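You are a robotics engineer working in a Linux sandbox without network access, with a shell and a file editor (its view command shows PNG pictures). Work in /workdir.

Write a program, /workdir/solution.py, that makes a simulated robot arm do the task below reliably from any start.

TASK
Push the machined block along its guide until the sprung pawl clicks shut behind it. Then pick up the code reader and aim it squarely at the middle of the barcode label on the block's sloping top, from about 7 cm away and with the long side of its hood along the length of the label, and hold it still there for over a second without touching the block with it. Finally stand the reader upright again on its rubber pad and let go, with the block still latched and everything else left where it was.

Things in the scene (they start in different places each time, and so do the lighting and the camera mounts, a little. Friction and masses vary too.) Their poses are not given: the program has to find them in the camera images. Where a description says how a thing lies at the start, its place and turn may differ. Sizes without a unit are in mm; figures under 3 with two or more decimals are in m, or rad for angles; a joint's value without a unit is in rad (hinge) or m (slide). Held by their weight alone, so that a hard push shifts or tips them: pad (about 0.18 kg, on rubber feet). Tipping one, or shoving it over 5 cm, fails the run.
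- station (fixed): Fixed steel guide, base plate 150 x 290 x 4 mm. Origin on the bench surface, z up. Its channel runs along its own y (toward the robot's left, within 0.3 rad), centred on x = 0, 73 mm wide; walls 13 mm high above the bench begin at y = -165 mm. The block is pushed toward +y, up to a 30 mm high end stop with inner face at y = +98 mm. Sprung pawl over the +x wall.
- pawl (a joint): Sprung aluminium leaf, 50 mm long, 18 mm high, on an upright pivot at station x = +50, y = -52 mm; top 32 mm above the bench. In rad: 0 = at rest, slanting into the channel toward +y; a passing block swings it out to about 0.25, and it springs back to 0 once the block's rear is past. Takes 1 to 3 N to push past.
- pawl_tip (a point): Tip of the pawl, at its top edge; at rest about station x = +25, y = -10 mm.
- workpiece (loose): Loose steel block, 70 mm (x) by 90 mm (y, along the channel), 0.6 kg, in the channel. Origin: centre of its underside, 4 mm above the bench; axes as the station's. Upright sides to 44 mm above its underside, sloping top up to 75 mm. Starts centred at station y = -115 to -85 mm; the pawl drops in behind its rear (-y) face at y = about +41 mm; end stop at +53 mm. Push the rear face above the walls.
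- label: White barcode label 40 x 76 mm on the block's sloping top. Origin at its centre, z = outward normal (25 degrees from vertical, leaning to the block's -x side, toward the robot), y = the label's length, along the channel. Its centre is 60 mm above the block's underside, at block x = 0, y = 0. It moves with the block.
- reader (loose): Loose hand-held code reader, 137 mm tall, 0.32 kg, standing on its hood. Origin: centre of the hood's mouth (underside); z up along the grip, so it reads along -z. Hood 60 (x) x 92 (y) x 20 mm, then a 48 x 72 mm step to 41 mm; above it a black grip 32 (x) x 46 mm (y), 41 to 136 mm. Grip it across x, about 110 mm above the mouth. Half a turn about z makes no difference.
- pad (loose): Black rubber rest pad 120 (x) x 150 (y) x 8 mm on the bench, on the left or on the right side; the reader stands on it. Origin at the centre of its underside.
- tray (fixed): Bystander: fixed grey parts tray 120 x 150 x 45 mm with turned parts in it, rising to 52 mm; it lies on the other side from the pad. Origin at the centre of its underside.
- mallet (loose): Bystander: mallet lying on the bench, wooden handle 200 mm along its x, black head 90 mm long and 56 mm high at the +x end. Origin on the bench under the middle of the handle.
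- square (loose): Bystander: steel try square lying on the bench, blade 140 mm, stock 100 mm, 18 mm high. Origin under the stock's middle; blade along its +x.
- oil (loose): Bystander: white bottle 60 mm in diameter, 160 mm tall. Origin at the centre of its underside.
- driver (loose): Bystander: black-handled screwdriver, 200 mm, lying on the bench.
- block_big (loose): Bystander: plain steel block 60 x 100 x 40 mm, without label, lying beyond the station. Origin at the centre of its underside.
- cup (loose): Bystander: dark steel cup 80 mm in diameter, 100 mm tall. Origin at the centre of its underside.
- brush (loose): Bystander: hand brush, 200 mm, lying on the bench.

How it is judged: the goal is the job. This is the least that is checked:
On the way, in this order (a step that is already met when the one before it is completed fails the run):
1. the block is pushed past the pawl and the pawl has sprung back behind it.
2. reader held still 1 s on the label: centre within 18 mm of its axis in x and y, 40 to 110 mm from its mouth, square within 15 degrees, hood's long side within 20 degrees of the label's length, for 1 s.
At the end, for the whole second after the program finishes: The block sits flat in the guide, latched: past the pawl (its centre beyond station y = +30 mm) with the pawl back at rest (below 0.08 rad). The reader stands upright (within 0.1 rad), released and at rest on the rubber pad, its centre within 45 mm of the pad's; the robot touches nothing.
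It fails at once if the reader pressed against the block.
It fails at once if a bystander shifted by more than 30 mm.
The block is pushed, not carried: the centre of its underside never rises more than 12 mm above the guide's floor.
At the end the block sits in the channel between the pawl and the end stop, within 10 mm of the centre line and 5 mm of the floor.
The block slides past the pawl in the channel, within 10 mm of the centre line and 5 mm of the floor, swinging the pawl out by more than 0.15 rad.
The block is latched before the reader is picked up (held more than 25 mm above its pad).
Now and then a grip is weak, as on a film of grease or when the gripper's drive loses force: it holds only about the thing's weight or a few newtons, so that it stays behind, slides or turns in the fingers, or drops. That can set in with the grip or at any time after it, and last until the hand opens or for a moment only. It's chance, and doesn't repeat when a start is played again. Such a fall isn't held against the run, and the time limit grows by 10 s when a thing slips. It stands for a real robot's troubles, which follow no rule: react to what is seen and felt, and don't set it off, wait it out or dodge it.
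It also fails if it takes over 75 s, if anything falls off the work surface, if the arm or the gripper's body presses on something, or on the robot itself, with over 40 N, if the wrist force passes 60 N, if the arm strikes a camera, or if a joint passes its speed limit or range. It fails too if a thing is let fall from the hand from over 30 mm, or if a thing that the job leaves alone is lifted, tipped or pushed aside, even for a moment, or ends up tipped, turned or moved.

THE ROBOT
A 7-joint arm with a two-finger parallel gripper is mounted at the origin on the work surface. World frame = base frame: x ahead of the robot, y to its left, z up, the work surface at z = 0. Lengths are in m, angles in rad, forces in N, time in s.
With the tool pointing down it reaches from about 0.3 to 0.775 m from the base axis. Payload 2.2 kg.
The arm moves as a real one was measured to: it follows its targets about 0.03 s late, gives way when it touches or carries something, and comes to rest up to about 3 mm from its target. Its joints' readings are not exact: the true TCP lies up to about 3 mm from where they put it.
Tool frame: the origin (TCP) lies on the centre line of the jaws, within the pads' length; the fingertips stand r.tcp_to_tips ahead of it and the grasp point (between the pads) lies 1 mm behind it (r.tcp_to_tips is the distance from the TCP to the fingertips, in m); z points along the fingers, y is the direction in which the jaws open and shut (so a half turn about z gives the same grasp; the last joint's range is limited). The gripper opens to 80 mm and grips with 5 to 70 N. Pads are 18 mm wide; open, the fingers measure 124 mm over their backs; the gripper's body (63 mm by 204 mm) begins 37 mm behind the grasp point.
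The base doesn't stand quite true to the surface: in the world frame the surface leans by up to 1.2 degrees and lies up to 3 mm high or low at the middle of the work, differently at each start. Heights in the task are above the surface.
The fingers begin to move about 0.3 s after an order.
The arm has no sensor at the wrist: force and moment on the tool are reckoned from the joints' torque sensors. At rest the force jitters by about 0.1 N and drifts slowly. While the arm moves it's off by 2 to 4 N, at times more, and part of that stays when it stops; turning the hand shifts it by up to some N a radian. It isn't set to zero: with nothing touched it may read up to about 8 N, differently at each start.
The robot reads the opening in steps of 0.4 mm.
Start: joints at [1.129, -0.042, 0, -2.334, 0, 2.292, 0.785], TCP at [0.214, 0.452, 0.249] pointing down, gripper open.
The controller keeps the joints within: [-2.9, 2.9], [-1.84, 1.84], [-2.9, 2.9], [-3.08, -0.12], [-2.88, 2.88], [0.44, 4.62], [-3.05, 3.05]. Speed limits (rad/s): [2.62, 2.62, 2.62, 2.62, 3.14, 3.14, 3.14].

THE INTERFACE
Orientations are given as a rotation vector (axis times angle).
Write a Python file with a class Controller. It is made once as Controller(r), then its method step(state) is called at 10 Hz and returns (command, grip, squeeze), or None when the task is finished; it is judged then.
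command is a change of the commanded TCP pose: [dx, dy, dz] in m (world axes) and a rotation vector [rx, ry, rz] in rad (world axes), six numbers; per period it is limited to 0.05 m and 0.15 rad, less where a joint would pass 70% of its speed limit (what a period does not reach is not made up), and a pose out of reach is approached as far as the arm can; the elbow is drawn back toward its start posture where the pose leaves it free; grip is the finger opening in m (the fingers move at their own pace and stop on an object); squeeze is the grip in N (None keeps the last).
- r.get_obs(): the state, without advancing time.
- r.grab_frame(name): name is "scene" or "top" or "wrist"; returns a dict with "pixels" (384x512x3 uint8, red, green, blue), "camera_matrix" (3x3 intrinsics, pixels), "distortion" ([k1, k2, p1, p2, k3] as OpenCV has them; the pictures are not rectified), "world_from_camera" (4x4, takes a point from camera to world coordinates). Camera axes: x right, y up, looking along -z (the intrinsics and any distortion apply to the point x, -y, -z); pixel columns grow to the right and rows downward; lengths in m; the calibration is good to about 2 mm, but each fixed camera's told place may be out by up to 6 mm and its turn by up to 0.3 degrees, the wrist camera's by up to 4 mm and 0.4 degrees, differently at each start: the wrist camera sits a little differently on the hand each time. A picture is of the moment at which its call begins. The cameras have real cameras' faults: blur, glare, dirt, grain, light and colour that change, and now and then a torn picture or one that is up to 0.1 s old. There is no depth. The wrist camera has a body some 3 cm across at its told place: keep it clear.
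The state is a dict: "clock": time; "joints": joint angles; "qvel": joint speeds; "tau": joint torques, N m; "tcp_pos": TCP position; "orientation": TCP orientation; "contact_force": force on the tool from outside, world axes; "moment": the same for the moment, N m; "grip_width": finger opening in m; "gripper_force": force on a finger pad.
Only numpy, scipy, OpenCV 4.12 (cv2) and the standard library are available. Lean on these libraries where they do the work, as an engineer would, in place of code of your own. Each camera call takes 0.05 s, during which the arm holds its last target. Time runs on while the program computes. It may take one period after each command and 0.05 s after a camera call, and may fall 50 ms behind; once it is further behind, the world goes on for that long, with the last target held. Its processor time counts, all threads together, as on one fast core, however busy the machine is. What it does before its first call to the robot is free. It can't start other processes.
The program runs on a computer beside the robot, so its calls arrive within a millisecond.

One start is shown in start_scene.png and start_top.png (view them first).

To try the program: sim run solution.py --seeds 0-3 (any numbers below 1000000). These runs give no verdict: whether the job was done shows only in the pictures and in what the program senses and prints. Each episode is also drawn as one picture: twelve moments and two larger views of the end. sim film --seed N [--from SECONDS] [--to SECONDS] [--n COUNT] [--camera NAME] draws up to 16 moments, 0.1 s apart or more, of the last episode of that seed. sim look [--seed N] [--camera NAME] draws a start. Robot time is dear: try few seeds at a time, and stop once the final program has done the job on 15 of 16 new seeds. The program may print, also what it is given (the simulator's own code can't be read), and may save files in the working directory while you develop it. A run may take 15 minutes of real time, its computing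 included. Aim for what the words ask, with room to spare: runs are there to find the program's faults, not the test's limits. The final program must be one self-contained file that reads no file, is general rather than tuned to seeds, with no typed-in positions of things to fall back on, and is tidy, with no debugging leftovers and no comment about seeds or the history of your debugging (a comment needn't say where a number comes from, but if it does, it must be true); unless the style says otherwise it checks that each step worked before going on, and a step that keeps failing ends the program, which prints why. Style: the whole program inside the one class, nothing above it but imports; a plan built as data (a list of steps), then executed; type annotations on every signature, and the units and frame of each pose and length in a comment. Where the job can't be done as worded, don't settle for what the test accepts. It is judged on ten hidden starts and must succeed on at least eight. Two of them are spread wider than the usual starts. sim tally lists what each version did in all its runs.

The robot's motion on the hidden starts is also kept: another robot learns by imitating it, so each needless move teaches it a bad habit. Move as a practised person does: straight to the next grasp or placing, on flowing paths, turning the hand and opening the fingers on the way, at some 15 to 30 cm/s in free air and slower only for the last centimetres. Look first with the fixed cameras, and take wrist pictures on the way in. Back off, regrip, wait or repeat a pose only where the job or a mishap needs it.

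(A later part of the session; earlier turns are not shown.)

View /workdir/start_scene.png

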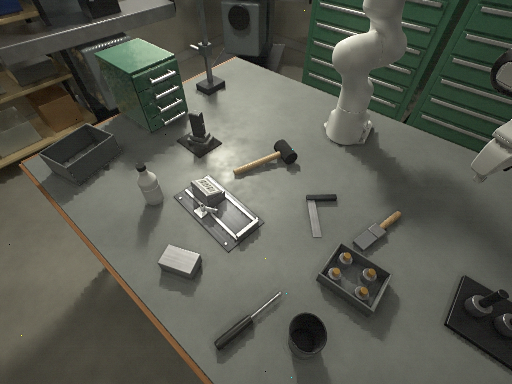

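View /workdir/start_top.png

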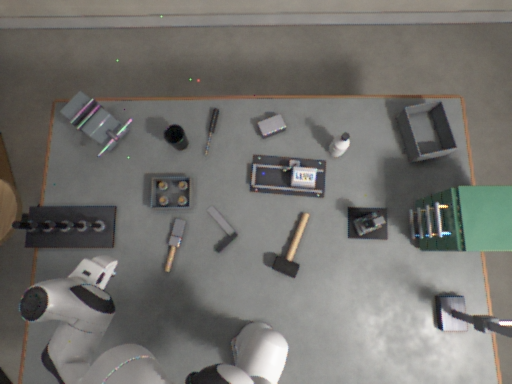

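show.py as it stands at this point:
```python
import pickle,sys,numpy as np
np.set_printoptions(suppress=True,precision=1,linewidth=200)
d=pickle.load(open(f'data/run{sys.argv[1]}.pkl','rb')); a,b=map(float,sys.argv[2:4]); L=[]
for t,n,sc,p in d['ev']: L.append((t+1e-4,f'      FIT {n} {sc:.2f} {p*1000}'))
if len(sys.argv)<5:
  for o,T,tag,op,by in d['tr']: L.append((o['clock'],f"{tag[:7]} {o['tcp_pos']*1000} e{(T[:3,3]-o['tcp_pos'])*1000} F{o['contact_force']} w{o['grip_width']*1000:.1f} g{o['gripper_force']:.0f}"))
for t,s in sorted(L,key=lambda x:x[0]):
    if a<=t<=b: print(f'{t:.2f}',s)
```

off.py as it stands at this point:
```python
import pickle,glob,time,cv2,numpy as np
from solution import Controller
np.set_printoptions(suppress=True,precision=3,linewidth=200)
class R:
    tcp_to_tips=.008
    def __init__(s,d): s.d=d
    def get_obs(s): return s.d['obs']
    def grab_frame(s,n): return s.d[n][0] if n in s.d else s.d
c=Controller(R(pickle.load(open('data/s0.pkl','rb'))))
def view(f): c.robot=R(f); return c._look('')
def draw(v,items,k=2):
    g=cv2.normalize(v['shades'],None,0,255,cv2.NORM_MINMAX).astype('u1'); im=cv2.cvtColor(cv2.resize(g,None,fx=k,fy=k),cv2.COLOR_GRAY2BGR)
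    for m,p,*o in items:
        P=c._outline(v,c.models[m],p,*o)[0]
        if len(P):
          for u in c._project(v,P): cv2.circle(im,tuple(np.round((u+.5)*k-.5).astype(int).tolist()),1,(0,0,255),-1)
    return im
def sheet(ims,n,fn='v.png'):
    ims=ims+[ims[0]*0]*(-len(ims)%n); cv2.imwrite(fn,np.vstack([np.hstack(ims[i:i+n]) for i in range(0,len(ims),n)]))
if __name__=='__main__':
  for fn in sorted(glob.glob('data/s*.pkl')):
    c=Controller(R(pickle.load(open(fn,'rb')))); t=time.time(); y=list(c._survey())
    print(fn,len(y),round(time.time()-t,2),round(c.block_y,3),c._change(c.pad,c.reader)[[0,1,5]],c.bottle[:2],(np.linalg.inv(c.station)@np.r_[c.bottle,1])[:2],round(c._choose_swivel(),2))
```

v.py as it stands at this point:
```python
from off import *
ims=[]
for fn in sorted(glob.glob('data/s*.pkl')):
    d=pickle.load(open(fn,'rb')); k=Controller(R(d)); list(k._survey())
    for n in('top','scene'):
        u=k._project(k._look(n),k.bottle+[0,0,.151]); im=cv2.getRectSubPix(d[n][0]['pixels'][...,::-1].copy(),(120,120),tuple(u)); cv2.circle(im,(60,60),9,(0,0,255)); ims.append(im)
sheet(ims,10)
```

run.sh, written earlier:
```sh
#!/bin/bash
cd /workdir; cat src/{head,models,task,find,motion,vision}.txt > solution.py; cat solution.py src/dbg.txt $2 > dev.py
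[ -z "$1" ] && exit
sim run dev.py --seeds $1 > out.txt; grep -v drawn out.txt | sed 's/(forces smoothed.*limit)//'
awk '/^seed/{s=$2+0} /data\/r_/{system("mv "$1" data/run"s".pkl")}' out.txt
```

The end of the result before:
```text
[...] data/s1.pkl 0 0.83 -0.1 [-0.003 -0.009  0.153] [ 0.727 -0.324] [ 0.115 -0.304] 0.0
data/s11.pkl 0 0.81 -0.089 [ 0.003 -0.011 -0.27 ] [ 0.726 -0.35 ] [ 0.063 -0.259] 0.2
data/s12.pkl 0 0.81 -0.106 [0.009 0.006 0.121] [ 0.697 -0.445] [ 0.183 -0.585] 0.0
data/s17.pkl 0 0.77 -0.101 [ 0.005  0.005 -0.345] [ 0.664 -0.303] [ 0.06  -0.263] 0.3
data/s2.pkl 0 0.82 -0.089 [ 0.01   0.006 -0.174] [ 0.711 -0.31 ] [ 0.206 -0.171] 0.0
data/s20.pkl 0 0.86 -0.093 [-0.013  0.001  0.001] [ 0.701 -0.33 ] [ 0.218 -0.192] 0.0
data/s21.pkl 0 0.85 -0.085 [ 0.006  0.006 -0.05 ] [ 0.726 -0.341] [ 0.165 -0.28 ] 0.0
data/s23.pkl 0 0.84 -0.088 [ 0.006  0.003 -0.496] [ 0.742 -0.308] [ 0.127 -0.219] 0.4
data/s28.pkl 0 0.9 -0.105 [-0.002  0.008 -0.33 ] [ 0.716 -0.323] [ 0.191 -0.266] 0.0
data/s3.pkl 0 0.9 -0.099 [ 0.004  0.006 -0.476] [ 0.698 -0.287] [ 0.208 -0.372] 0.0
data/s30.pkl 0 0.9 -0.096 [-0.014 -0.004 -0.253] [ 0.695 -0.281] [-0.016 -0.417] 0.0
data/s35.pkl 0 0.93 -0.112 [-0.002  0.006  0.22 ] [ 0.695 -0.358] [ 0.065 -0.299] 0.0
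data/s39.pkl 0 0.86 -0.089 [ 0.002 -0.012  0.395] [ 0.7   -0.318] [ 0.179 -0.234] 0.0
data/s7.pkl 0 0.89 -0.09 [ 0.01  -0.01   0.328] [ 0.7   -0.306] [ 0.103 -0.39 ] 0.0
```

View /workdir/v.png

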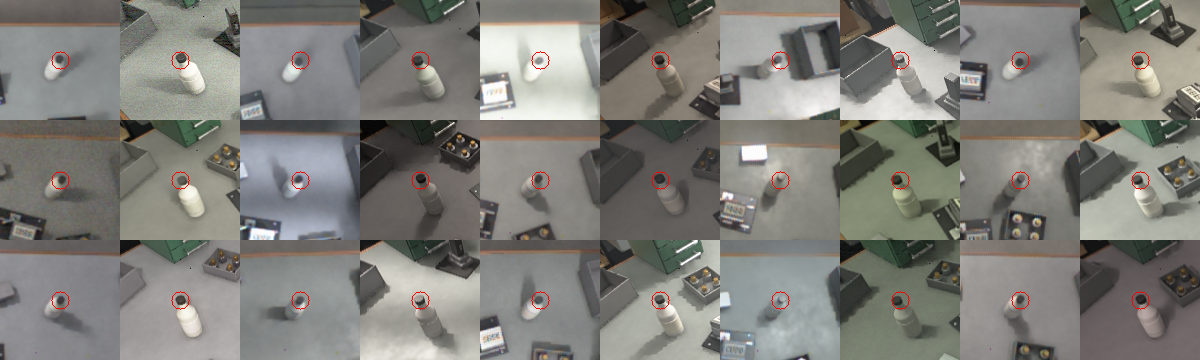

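```bash
cd /workdir; ./run.sh 11,12,17,20,23,28,30,35; grep drawn out.txt
cat > summ.py <<'E'
import pickle,sys,numpy as np
np.set_printoptions(suppress=True,precision=1,linewidth=250)
for s in sys.argv[1:]:
    d=pickle.load(open(f'data/run{s}.pkl','rb')); ev=[e for e in d['ev'] if e[0]>1]
    o=f'{s}:'
    for n in('station','label','pad','reader'): o+=f' {n[:3]} '+','.join('%d'%(e[2]*100) for e in ev if e[1]==n)[:30]
    sl=[e for e in ev if e[1]=='slip']
    if sl: o+=' slip %.2f %d..%d'%(min(e[2] for e in sl),min(e[3][0]*1000 for e in sl),max(e[3][0]*1000 for e in sl))
    p=[t for t in d['tr'] if t[2]=='_push_block']
    if p: o+=f" end {(np.linalg.inv(d['station'])@np.r_[p[-1][0]['tcp_pos'],1])[:3]*1000} n{len(p)}"
    print(o)
E
python3 summ.py 11 12 17 20 23 28 30 35
```

```text
seed 11: ran (20.79 s, 0.39 s of it while the program computed)
  peaks : {'wrist_N': 12.03, 'joint_speed': 0.64}
  printed:
    Done: block latched, label read, reader back on its pad.
    data/r_1799216355.0252.pkl t=19.4
seed 12: ran (20.21 s, 0.41 s of it while the program computed)
  peaks : {'wrist_N': 7.93, 'joint_speed': 0.51}
  printed:
    SLIP 11.1083 -10 0.5333441495895386
    SLIP 11.4583 -3 0.36603236198425293
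    SLIP 11.8083 -6 0.3951069712638855
    SLIP 12.2583 -7 0.6985733509063721
    SLIP 12.7083 -7 0.5683562159538269
    SLIP 12.8583 -7 0.6164399981498718
    SLIP 13.0083 -8 0.6407392621040344
    SLIP 13.1583 -8 0.6355155110359192
    SLIP 13.3083 -8 0.5243244171142578
    SLIP 13.4583 -8 0.5013549327850342
    SLIP 13.6083 -8 0.6653462648391724
    SLIP 13.7583 -8 0.6667851805686951
    SLIP 13.9083 -8 0.5314793586730957
    SLIP 14.0583 -8 0.5140854120254517
    SLIP 14.2083 -7 0.6681841611862183
    SLIP 14.3583 -7 0.6780677437782288
    SLIP 14.9083 -9 0.5035937428474426
    SLIP 15.2583 -9 0.5971925854682922
    SLIP 15.5083 -8 0.4049658179283142
    SLIP 15.8583 -8 0.5839828848838806
    SLIP 16.2083 -8 0.5631398558616638
    SLIP 16.5583 -7 0.3197941184043884
    SLIP 16.9083 -9 0.5910359621047974
    Done: block latched, label read, reader back on its pad.
    data/r_1799216363.7025.pkl t=18.9
seed 17: ran (21.23 s, 0.38 s of it while the program computed)
  peaks : {'wrist_N': 13.91, 'joint_speed': 0.42}
  printed:
    Done: block latched, label read, reader back on its pad.
    data/r_1799216360.2166.pkl t=19.9
seed 20: ran (20.31 s, 0.41 s of it while the program computed)
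  peaks : {'wrist_N': 14.61, 'joint_speed': 0.42}
  printed:
    Done: block latched, label read, reader back on its pad.
    data/r_1799216357.0095.pkl t=19.0
seed 23: ran (20.66 s, 0.36 s of it while the program computed)
  peaks : {'wrist_N': 11.02, 'joint_speed': 0.42}
  printed:
    Done: block latched, label read, reader back on its pad.
    data/r_1799216403.8488.pkl t=19.3
seed 28: ran (20.56 s, 0.41 s of it while the program computed)
  peaks : {'wrist_N': 9.16, 'joint_speed': 0.42}
  printed:
    Done: block latched, label read, reader back on its pad.
    data/r_1799216404.5280.pkl t=19.2
seed 30: ran (22.73 s, 0.38 s of it while the program computed)
  peaks : {'wrist_N': 13.57, 'joint_speed': 0.44}
  printed:
    Done: block latched, label read, reader back on its pad.
    data/r_1799216410.5619.pkl t=21.4
seed 35: stopped at 17.36 s: the force at the wrist passed 60 N (17.36 s, 0.43 s of it while the program computed)
  peaks : {'wrist_N': 60.93, 'joint_speed': 0.57}
  printed:
    SLIP 10.9833 20 0.36846306920051575
    SLIP 11.3333 -29 0.2655828893184662
    SLIP 11.6833 10 0.21467819809913635
    SLIP 12.0333 47 0.25670918822288513
    SLIP 12.2833 7 0.28152573108673096
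    SLIP 12.7333 50 0.21829146146774292
    SLIP 13.1833 31 0.27651163935661316
    SLIP 13.3333 32 0.2752969563007355
    SLIP 13.4833 31 0.2825540602207184
    SLIP 13.6333 32 0.2802424728870392
    SLIP 13.7833 31 0.26605600118637085
    SLIP 13.9333 31 0.2582537829875946
    SLIP 14.0833 31 0.26449698209762573
    SLIP 14.2333 31 0.274186909198761
    SLIP 14.3833 31 0.2831047773361206
    SLIP 14.5333 31 0.2677571177482605
    SLIP 14.6833 31 0.2689209580421448
    SLIP 14.8333 31 0.27267029881477356
    SLIP 15.2833 -32 0.20694896578788757
    SLIP 15.6333 23 0.2703648507595062
    SLIP 15.9833 19 0.15573029220104218
    SLIP 16.3333 8 0.29537835717201233
    SLIP 16.6833 -14 0.2863130271434784
    SLIP 17.0333 -27 0.38286083936691284
8 run
seed 11 drawn, picture: /workdir/pics/film_27_11.png
seed 12 drawn, picture: /workdir/pics/film_27_12.png
seed 17 drawn, picture: /workdir/pics/film_27_17.png
seed 20 drawn, picture: /workdir/pics/film_27_20.png
seed 23 drawn, picture: /workdir/pics/film_27_23.png
seed 28 drawn, picture: /workdir/pics/film_27_28.png
seed 30 drawn, picture: /workdir/pics/film_27_30.png
seed 35 drawn, picture: /workdir/pics/film_27_35.png
11: sta 83,91,92,76,71 lab 42,10,16,20 pad 94,94,94 rea 56,56,67,67,65,65,73,73 slip 0.55 -1..0 end [-0.3  0.6 44.2] n21
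12: sta 80,50,81,84,87 lab 85,20,89,84 pad 93,91,88 rea 69,69,69,69,62,61,52,55 slip 0.32 -10..2 end [-0.7 -2.9 45. ] n20
17: sta 77,86,89,76,81 lab 52,81,90,87 pad 93,95,91 rea 67,72,73,73,70,70,69,70 slip 0.94 0..0 end [ 0.6 -6.4 44.6] n19
20: sta 82,88,76,77,42 lab 45,5,33,27 pad 94,94,94 rea 69,69,70,66,73,73,73,73 slip 0.51 -1..1 end [ 0.2 -3.1 44.5] n19
23: sta 56,75,80,59,85 lab 71,81,90,87 pad 93,95,93 rea 73,74,71,71,72,72,69,69 slip 0.69 0..0 end [-0.8 -3.6 45.3] n18
28: sta 66,71,78,75,80 lab 78,87,85,83 pad 88,85,80 rea 52,52,53,53,49,50,52,52 slip 0.56 -1..0 end [ 0.9 -5.7 44.3] n19
30: sta 86,88,83,82,80 lab 43,79,89,81 pad 90,86,84 rea 73,71,76,76,72,72,74,74 slip 0.49 -1..1 end [ 0.4 -1.3 44.1] n20
Traceback (most recent call last):
  File "/workdir/summ.py", line 4, in <module>
    d=pickle.load(open(f'data/run{s}.pkl','rb')); ev=[e for e in d['ev'] if e[0]>1]
                  ~~~~^^^^^^^^^^^^^^^^^^^^^^^^^
FileNotFoundError: [Errno 2] No such file or directory: 'data/run35.pkl'
```

```bash
cd /workdir; python3 show.py 12 9.5 12.4; sim film --seed 35 --from 9.9 --to 12.1 --n 12 --camera wrist; cat > v.py <<'E'
from off import *
ims=[]
for s,tag,idx in ((11,'_reach',(0,2)),(20,'_reach',(0,2)),(12,'_reach',(0,1)),(30,'_reach',(0,)),(12,'_grasp',(3,)),(12,'_aim',(0,1,2,8))):
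    d=pickle.load(open(f'data/run{s}.pkl','rb'))
    F=[f for f in d['fr'] if f['name']=='wrist' and f['tag'].startswith(tag)]
    ims+=[F[i]['pixels'][...,::-1] for i in idx]
sheet(ims,4)
E
python3 v.py
```

View /workdir/v.png

View /workdir/pics/film_27_35.png

```text
9.51       FIT station 0.84 [ 630.   164.9    1.4   -3.1   -2.5 -190.8]
9.51       FIT station 0.87 [ 632.1  162.     1.4   -3.1   -2.5 -198. ]
9.51       FIT label 0.85 [ 642.1  214.9   65.3  -45.5 -437.4 -190.7]
9.66 _aim_re [ 633.7 -255.3  120.6] e[-1.1 -0.9  2.9] F[ 0.8  1.4 -2.5] w31.6 g40
9.76 _aim_re [ 633.4 -255.8  124. ] e[-0.7 -0.4  7.8] F[ 0.1  1.  -4.9] w31.6 g40
9.86 _aim_re [ 633.7 -256.1  136.7] e[-1.  -0.   9.2] F[ 0.8  0.5 -5.2] w31.6 g40
9.96 _aim_re [ 633.8 -255.9  157.2] e[-1.2 -0.2  8.4] F[ 0.8  2.3 -5.2] w31.6 g40
10.06 _aim_re [ 633.5 -253.6  180.9] e[-1.5  2.5  8.2] F[ 2.1 -0.4 -5.4] w31.6 g40
10.16 _aim_re [ 632.9 -244.8  203.9] e[-2.6  6.3  4.3] F[ 2.5 -0.5 -3.8] w31.6 g40
10.16       FIT slip 0.74 [-1.]
10.31 _aim_re [ 630.3 -224.5  218. ] e[-2.8  7.2  4.3] F[ 2.6 -1.3 -5. ] w31.6 g40
10.41 _aim_re [ 628.5 -200.8  224.4] e[-4.5 10.1  5.8] F[ 1.4 -1.4 -4.7] w31.6 g40
10.51 _aim_re [ 625.1 -168.3  233.5] e[-4.7  5.3 -0.5] F[ 1.   0.7 -2.3] w31.6 g40
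10.51       FIT slip 0.65 [-1.]
10.66 _aim_re [ 618.9 -141.9  233.2] e[-2.2  6.7 -0.3] F[ 1.7 -1.6 -2.8] w31.6 g40
10.76 _aim_re [ 617.3 -120.1  229.3] e[-4.2 12.8  3.2] F[ 1.4 -3.4 -3.4] w31.6 g40
10.86 _aim_re [613.5 -84.4 229.7] e[-4.1  4.9  2.3] F[ 1.2  0.9 -4.1] w31.6 g40
10.86       FIT slip 0.33 [2.]
11.01 _aim_re [607.5 -57.8 231.3] e[-1.7  6.   0.2] F[ 0.2 -1.4 -3.6] w31.6 g40
11.11 _aim_re [606.2 -37.  230.1] e[-4.1 13.1  1. ] F[ 2.  -2.2 -3.4] w31.6 g40
11.11       FIT slip 0.53 [-10.]
11.26 _aim_re [599.8  -0.  228. ] e[-1.4  3.9  2.6] F[ 1.1 -0.8 -5.1] w31.6 g70
11.36 _aim_re [598.3  21.9 229.8] e[-3.6  9.8  0.4] F[ 1.6 -1.9 -3.3] w31.6 g70
11.46 _aim_re [592.7  54.5 228.1] e[-1.6  5.1  1.6] F[ 0.9  1.3 -3.3] w31.6 g70
11.46       FIT slip 0.37 [-3.]
11.61 _aim_re [588.   81.2 226.7] e[-0.6  6.1  2.5] F[ 1.1 -1.1 -4.2] w31.6 g70
11.71 _aim_re [586.9 103.2 228.2] e[-3.2 11.9  0.5] F[ 2.2 -2.6 -2.8] w31.6 g70
11.81 _aim_re [579.1 139.4 226.9] e[1.1 3.1 1.4] F[ 1.3  2.8 -4. ] w31.6 g70
11.81       FIT slip 0.40 [-6.]
11.96 _aim_re [574.9 161.5 226.1] e[2.1 5.1 1.7] F[ 1.6 -1.  -4.2] w31.6 g70
12.06 _aim_re [575.3 177.1 226.7] e[-1.  10.   0.8] F[ 2.  -2.2 -4.1] w31.6 g70
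12.16 _aim_re [570.1 202.8 224.7] e[2.1 1.  2.5] F[ 1.4  3.  -4.3] w31.6 g70
12.26 _aim_re [567.3 218.5 224.6] e[ 3.2 -1.7  2.3] F[ 0.2  2.3 -4.2] w31.6 g70
12.26       FIT slip 0.70 [-7.]
picture: /workdir/pics/part_0_35.png
```

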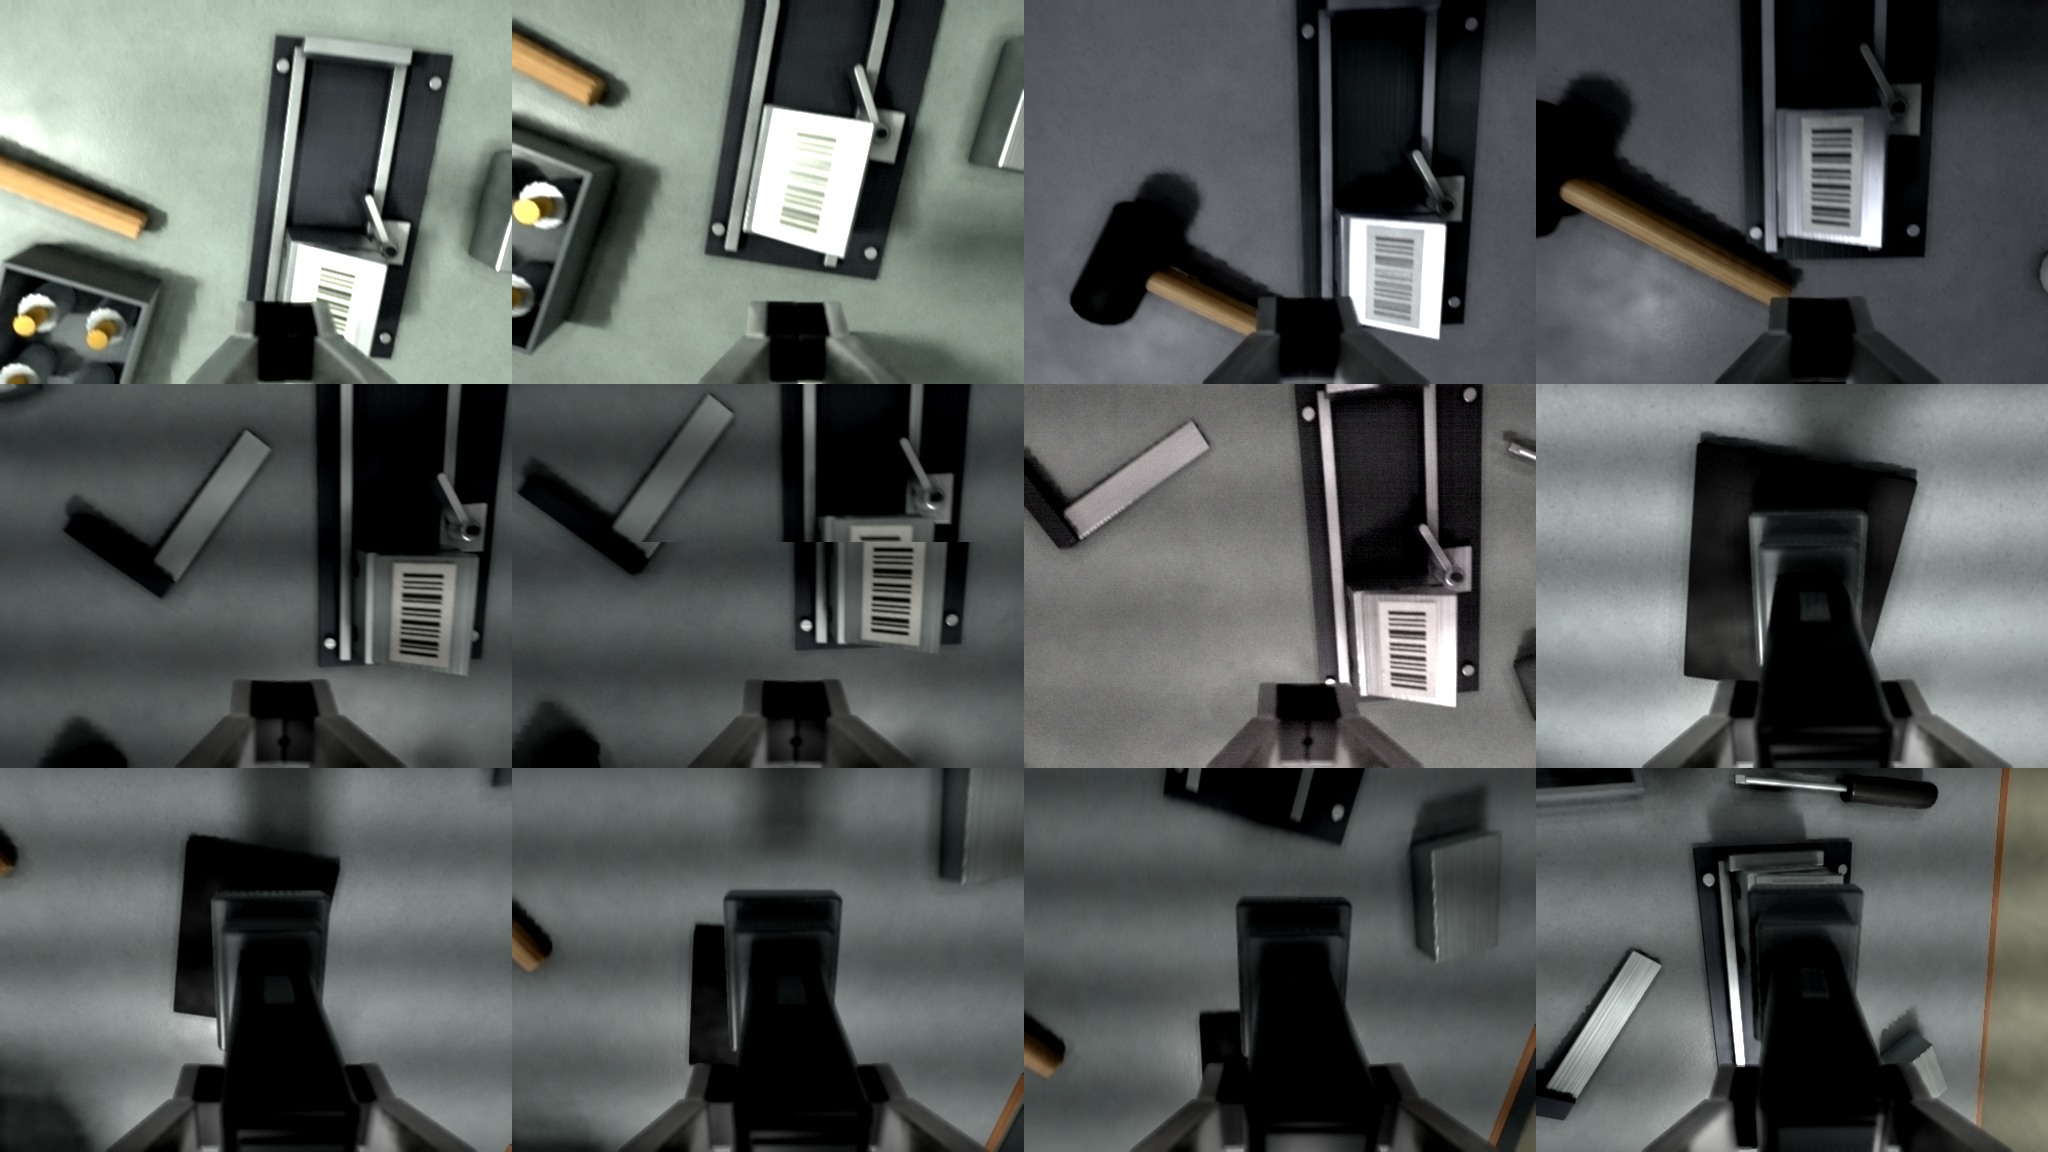

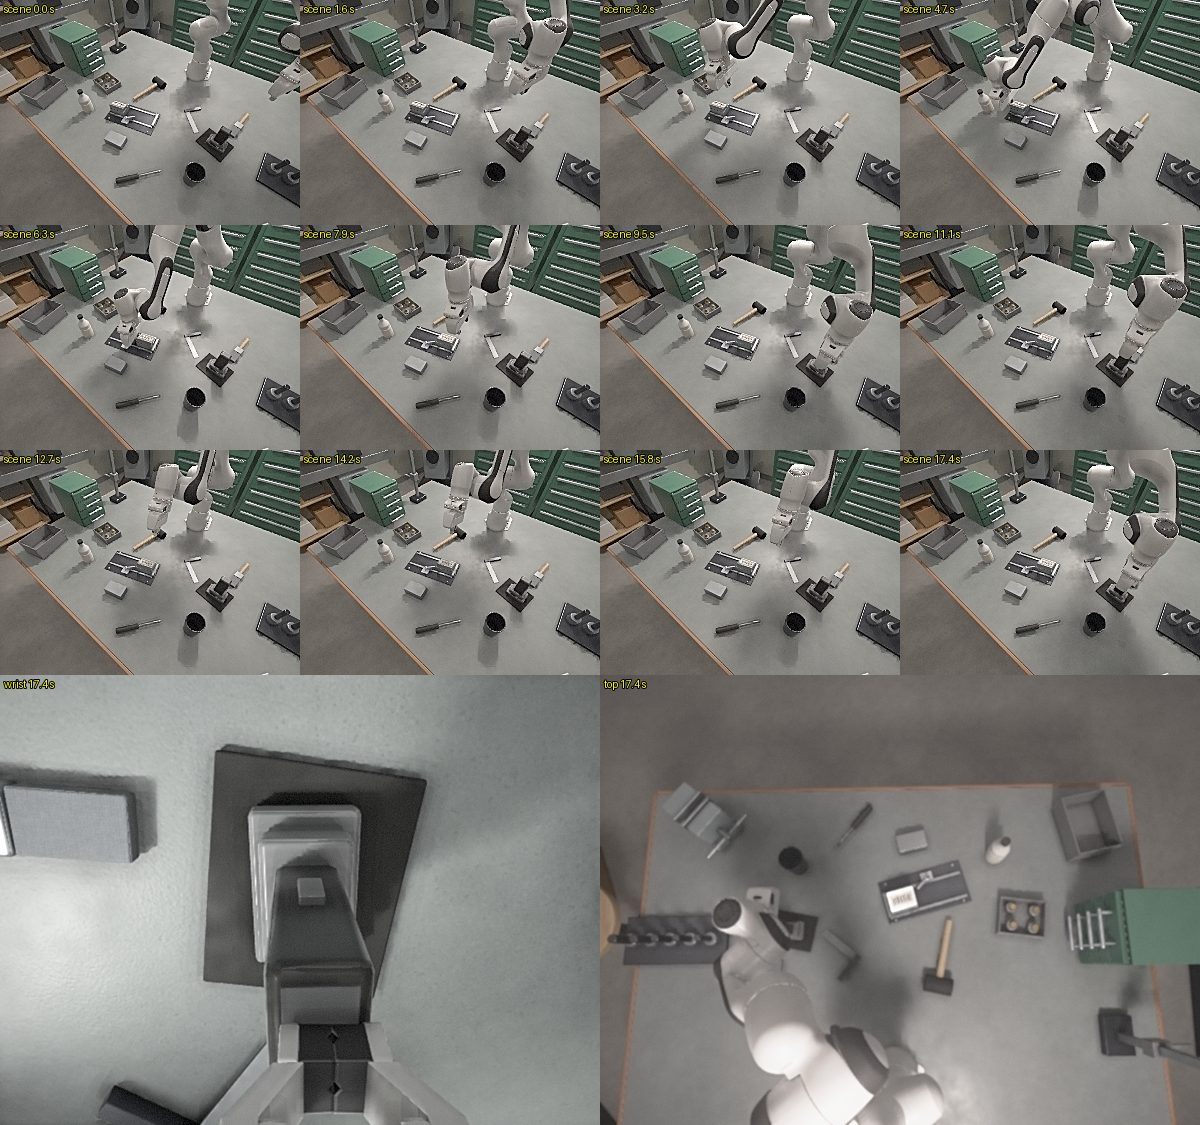

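```bash
cd /workdir; cat > v.py <<'E'
from off import *
ims=[]
for s in (11,20,30,17,23,28):
    d=pickle.load(open(f'data/run{s}.pkl','rb'))
    q=np.array([np.abs(t[0]['qvel'])/[2.62,2.62,2.62,2.62,3.14,3.14,3.14] for t in d['tr']]); i,j=np.unravel_index(q.argmax(),q.shape); print(s,q.max(),j,d['tr'][i][2],d['tr'][i][0]['clock'])
    f=[f for f in d['fr'] if f['name']=='wrist'][2]; v=view(f)
    st=c._refind(v,'station',d['station'],[(c.models['block'],d['station']@c._pose(0,-.1,.004))])[1]
    y=c._find_block([v],st,(-.12,-.08))[1] if s not in(11,20) else -.095
    P=c._grid((-.05,.05),(-.06,.06),(0,0),pitch=1/3000); T=st@c._pose(0,y,.004)@c.label_on_block
    m=c._sample(v['shades'],c._project(v,P@T[:3,:3].T+T[:3,3]).reshape(361,301,2))[::-1]
    m=cv2.cvtColor((np.exp(m)-15).clip(0,255).astype('u1'),cv2.COLOR_GRAY2BGR); m[::30,::3]=m[::3,::30][0,0]=(0,0,255); m[::3,::30]=(0,0,255); ims.append(m)
sheet(ims,6)
E
python3 v.py; python3 show.py 17 16.8 19
```

View /workdir/v.png

```text
11 0.6300739397686184 6 _return_reader 15.8917
20 0.41987484194493363 6 _reach_block 3.0083
30 0.4376155063084568 6 _aim_reader 13.5333
17 0.42261565496419096 6 _reach_block 2.4833
23 0.4196717624575385 6 _reach_block 2.4583
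28 0.42538012710418466 6 _reach_block 2.8083
16.83 _return [ 451.9 -309.7  230.6] e[-1.2 -9.3  1.9] F[ 2.   3.9 -3.8] w31.6 g40
16.93 _return [ 444.9 -331.3  230.5] e[ -2.6 -14.7   2.5] F[ 3.9  4.1 -3.6] w31.6 g40
17.03 _return [ 433.8 -365.3  231.2] e[ 0.1 -7.7  2. ] F[ 1.3 -0.4 -4.7] w31.6 g40
17.03       FIT slip 0.95 [0.]
17.18 _return [ 426.6 -390.4  230. ] e[-1.1 -9.4  0.5] F[ 1.8  4.  -3.8] w31.6 g40
17.28 _return [ 420.8 -411.   225.2] e[ -3.4 -14.6  -2.5] F[ 3.6  4.1 -2.8] w31.6 g40
17.38 _return [ 409.4 -441.7  212.8] e[ 1.5 -5.  -4.3] F[ 0.7 -0.7 -2.1] w31.6 g40
17.38       FIT slip 0.96 [0.]
17.53 _return [ 404.9 -456.9  192.5] e[ 1.9 -3.1 -3.7] F[ 1.   1.1 -1.5] w31.6 g40
17.63 _return [ 406.2 -459.8  175. ] e[-1.1 -5.9 -8.2] F[ 1.8  2.2 -1.1] w31.6 g40
17.73 _return [ 402.9 -465.2  149.6] e[ 1.9 -1.3 -1.8] F[ 1.8  0.3 -4.6] w31.6 g40
17.73       FIT slip 0.99 [0.]
17.88 _return [ 403.8 -466.2  133. ] e[ 1.  -0.2 -0.3] F[ 0.1 -0.1 -2.4] w31.6 g40
17.98 _return [ 405.5 -464.   126.6] e[-0.7 -2.4 -5.5] F[ 1.6  1.1 -1.3] w31.6 g40
18.08 _return [ 404.2 -464.4  113.7] e[ 0.6 -2.  -0.2] F[ 1.9  0.4 -4. ] w31.6 g40
18.18 _return [ 403.9 -465.6  106.9] e[ 0.9 -0.8  2.8] F[ 4.1 -1.  -2.7] w31.6 g40
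18.28 _return [ 405.3 -465.6  107.9] e[-0.5 -0.8  0.3] F[ 1.7  0.8 -3.4] w31.6 g40
18.38 _return [ 405.3 -464.9  106.7] e[-0.5 -1.6 -0. ] F[ 0.9  1.3 -1.2] w31.6 g40
18.48 _return [ 405.4 -464.9  106.6] e[-0.6 -1.6 -1.4] F[1.6 1.8 3.8] w31.6 g40
18.58 _withdr [ 405.4 -464.9  106.6] e[-0.6 -1.5 -1.4] F[1.5 2.6 4.5] w31.6 g40
18.68 _withdr [ 405.4 -464.9  106.6] e[-0.6 -1.5 -1.4] F[1.3 2.7 4.7] w31.6 g40
18.78 _withdr [ 405.5 -464.9  106.6] e[-0.7 -1.5 -1.4] F[1.7 2.6 4.4] w31.6 g40
18.88 _withdr [ 405.2 -465.4  106.1] e[-0.4 -1.1 -0.9] F[1.7 0.6 0.1] w37.9 g0
18.98 _withdr [ 404.8 -465.7  105.6] e[ 0.  -0.7 -0.4] F[ 1.5  1.1 -0.1] w47.4 g0
```

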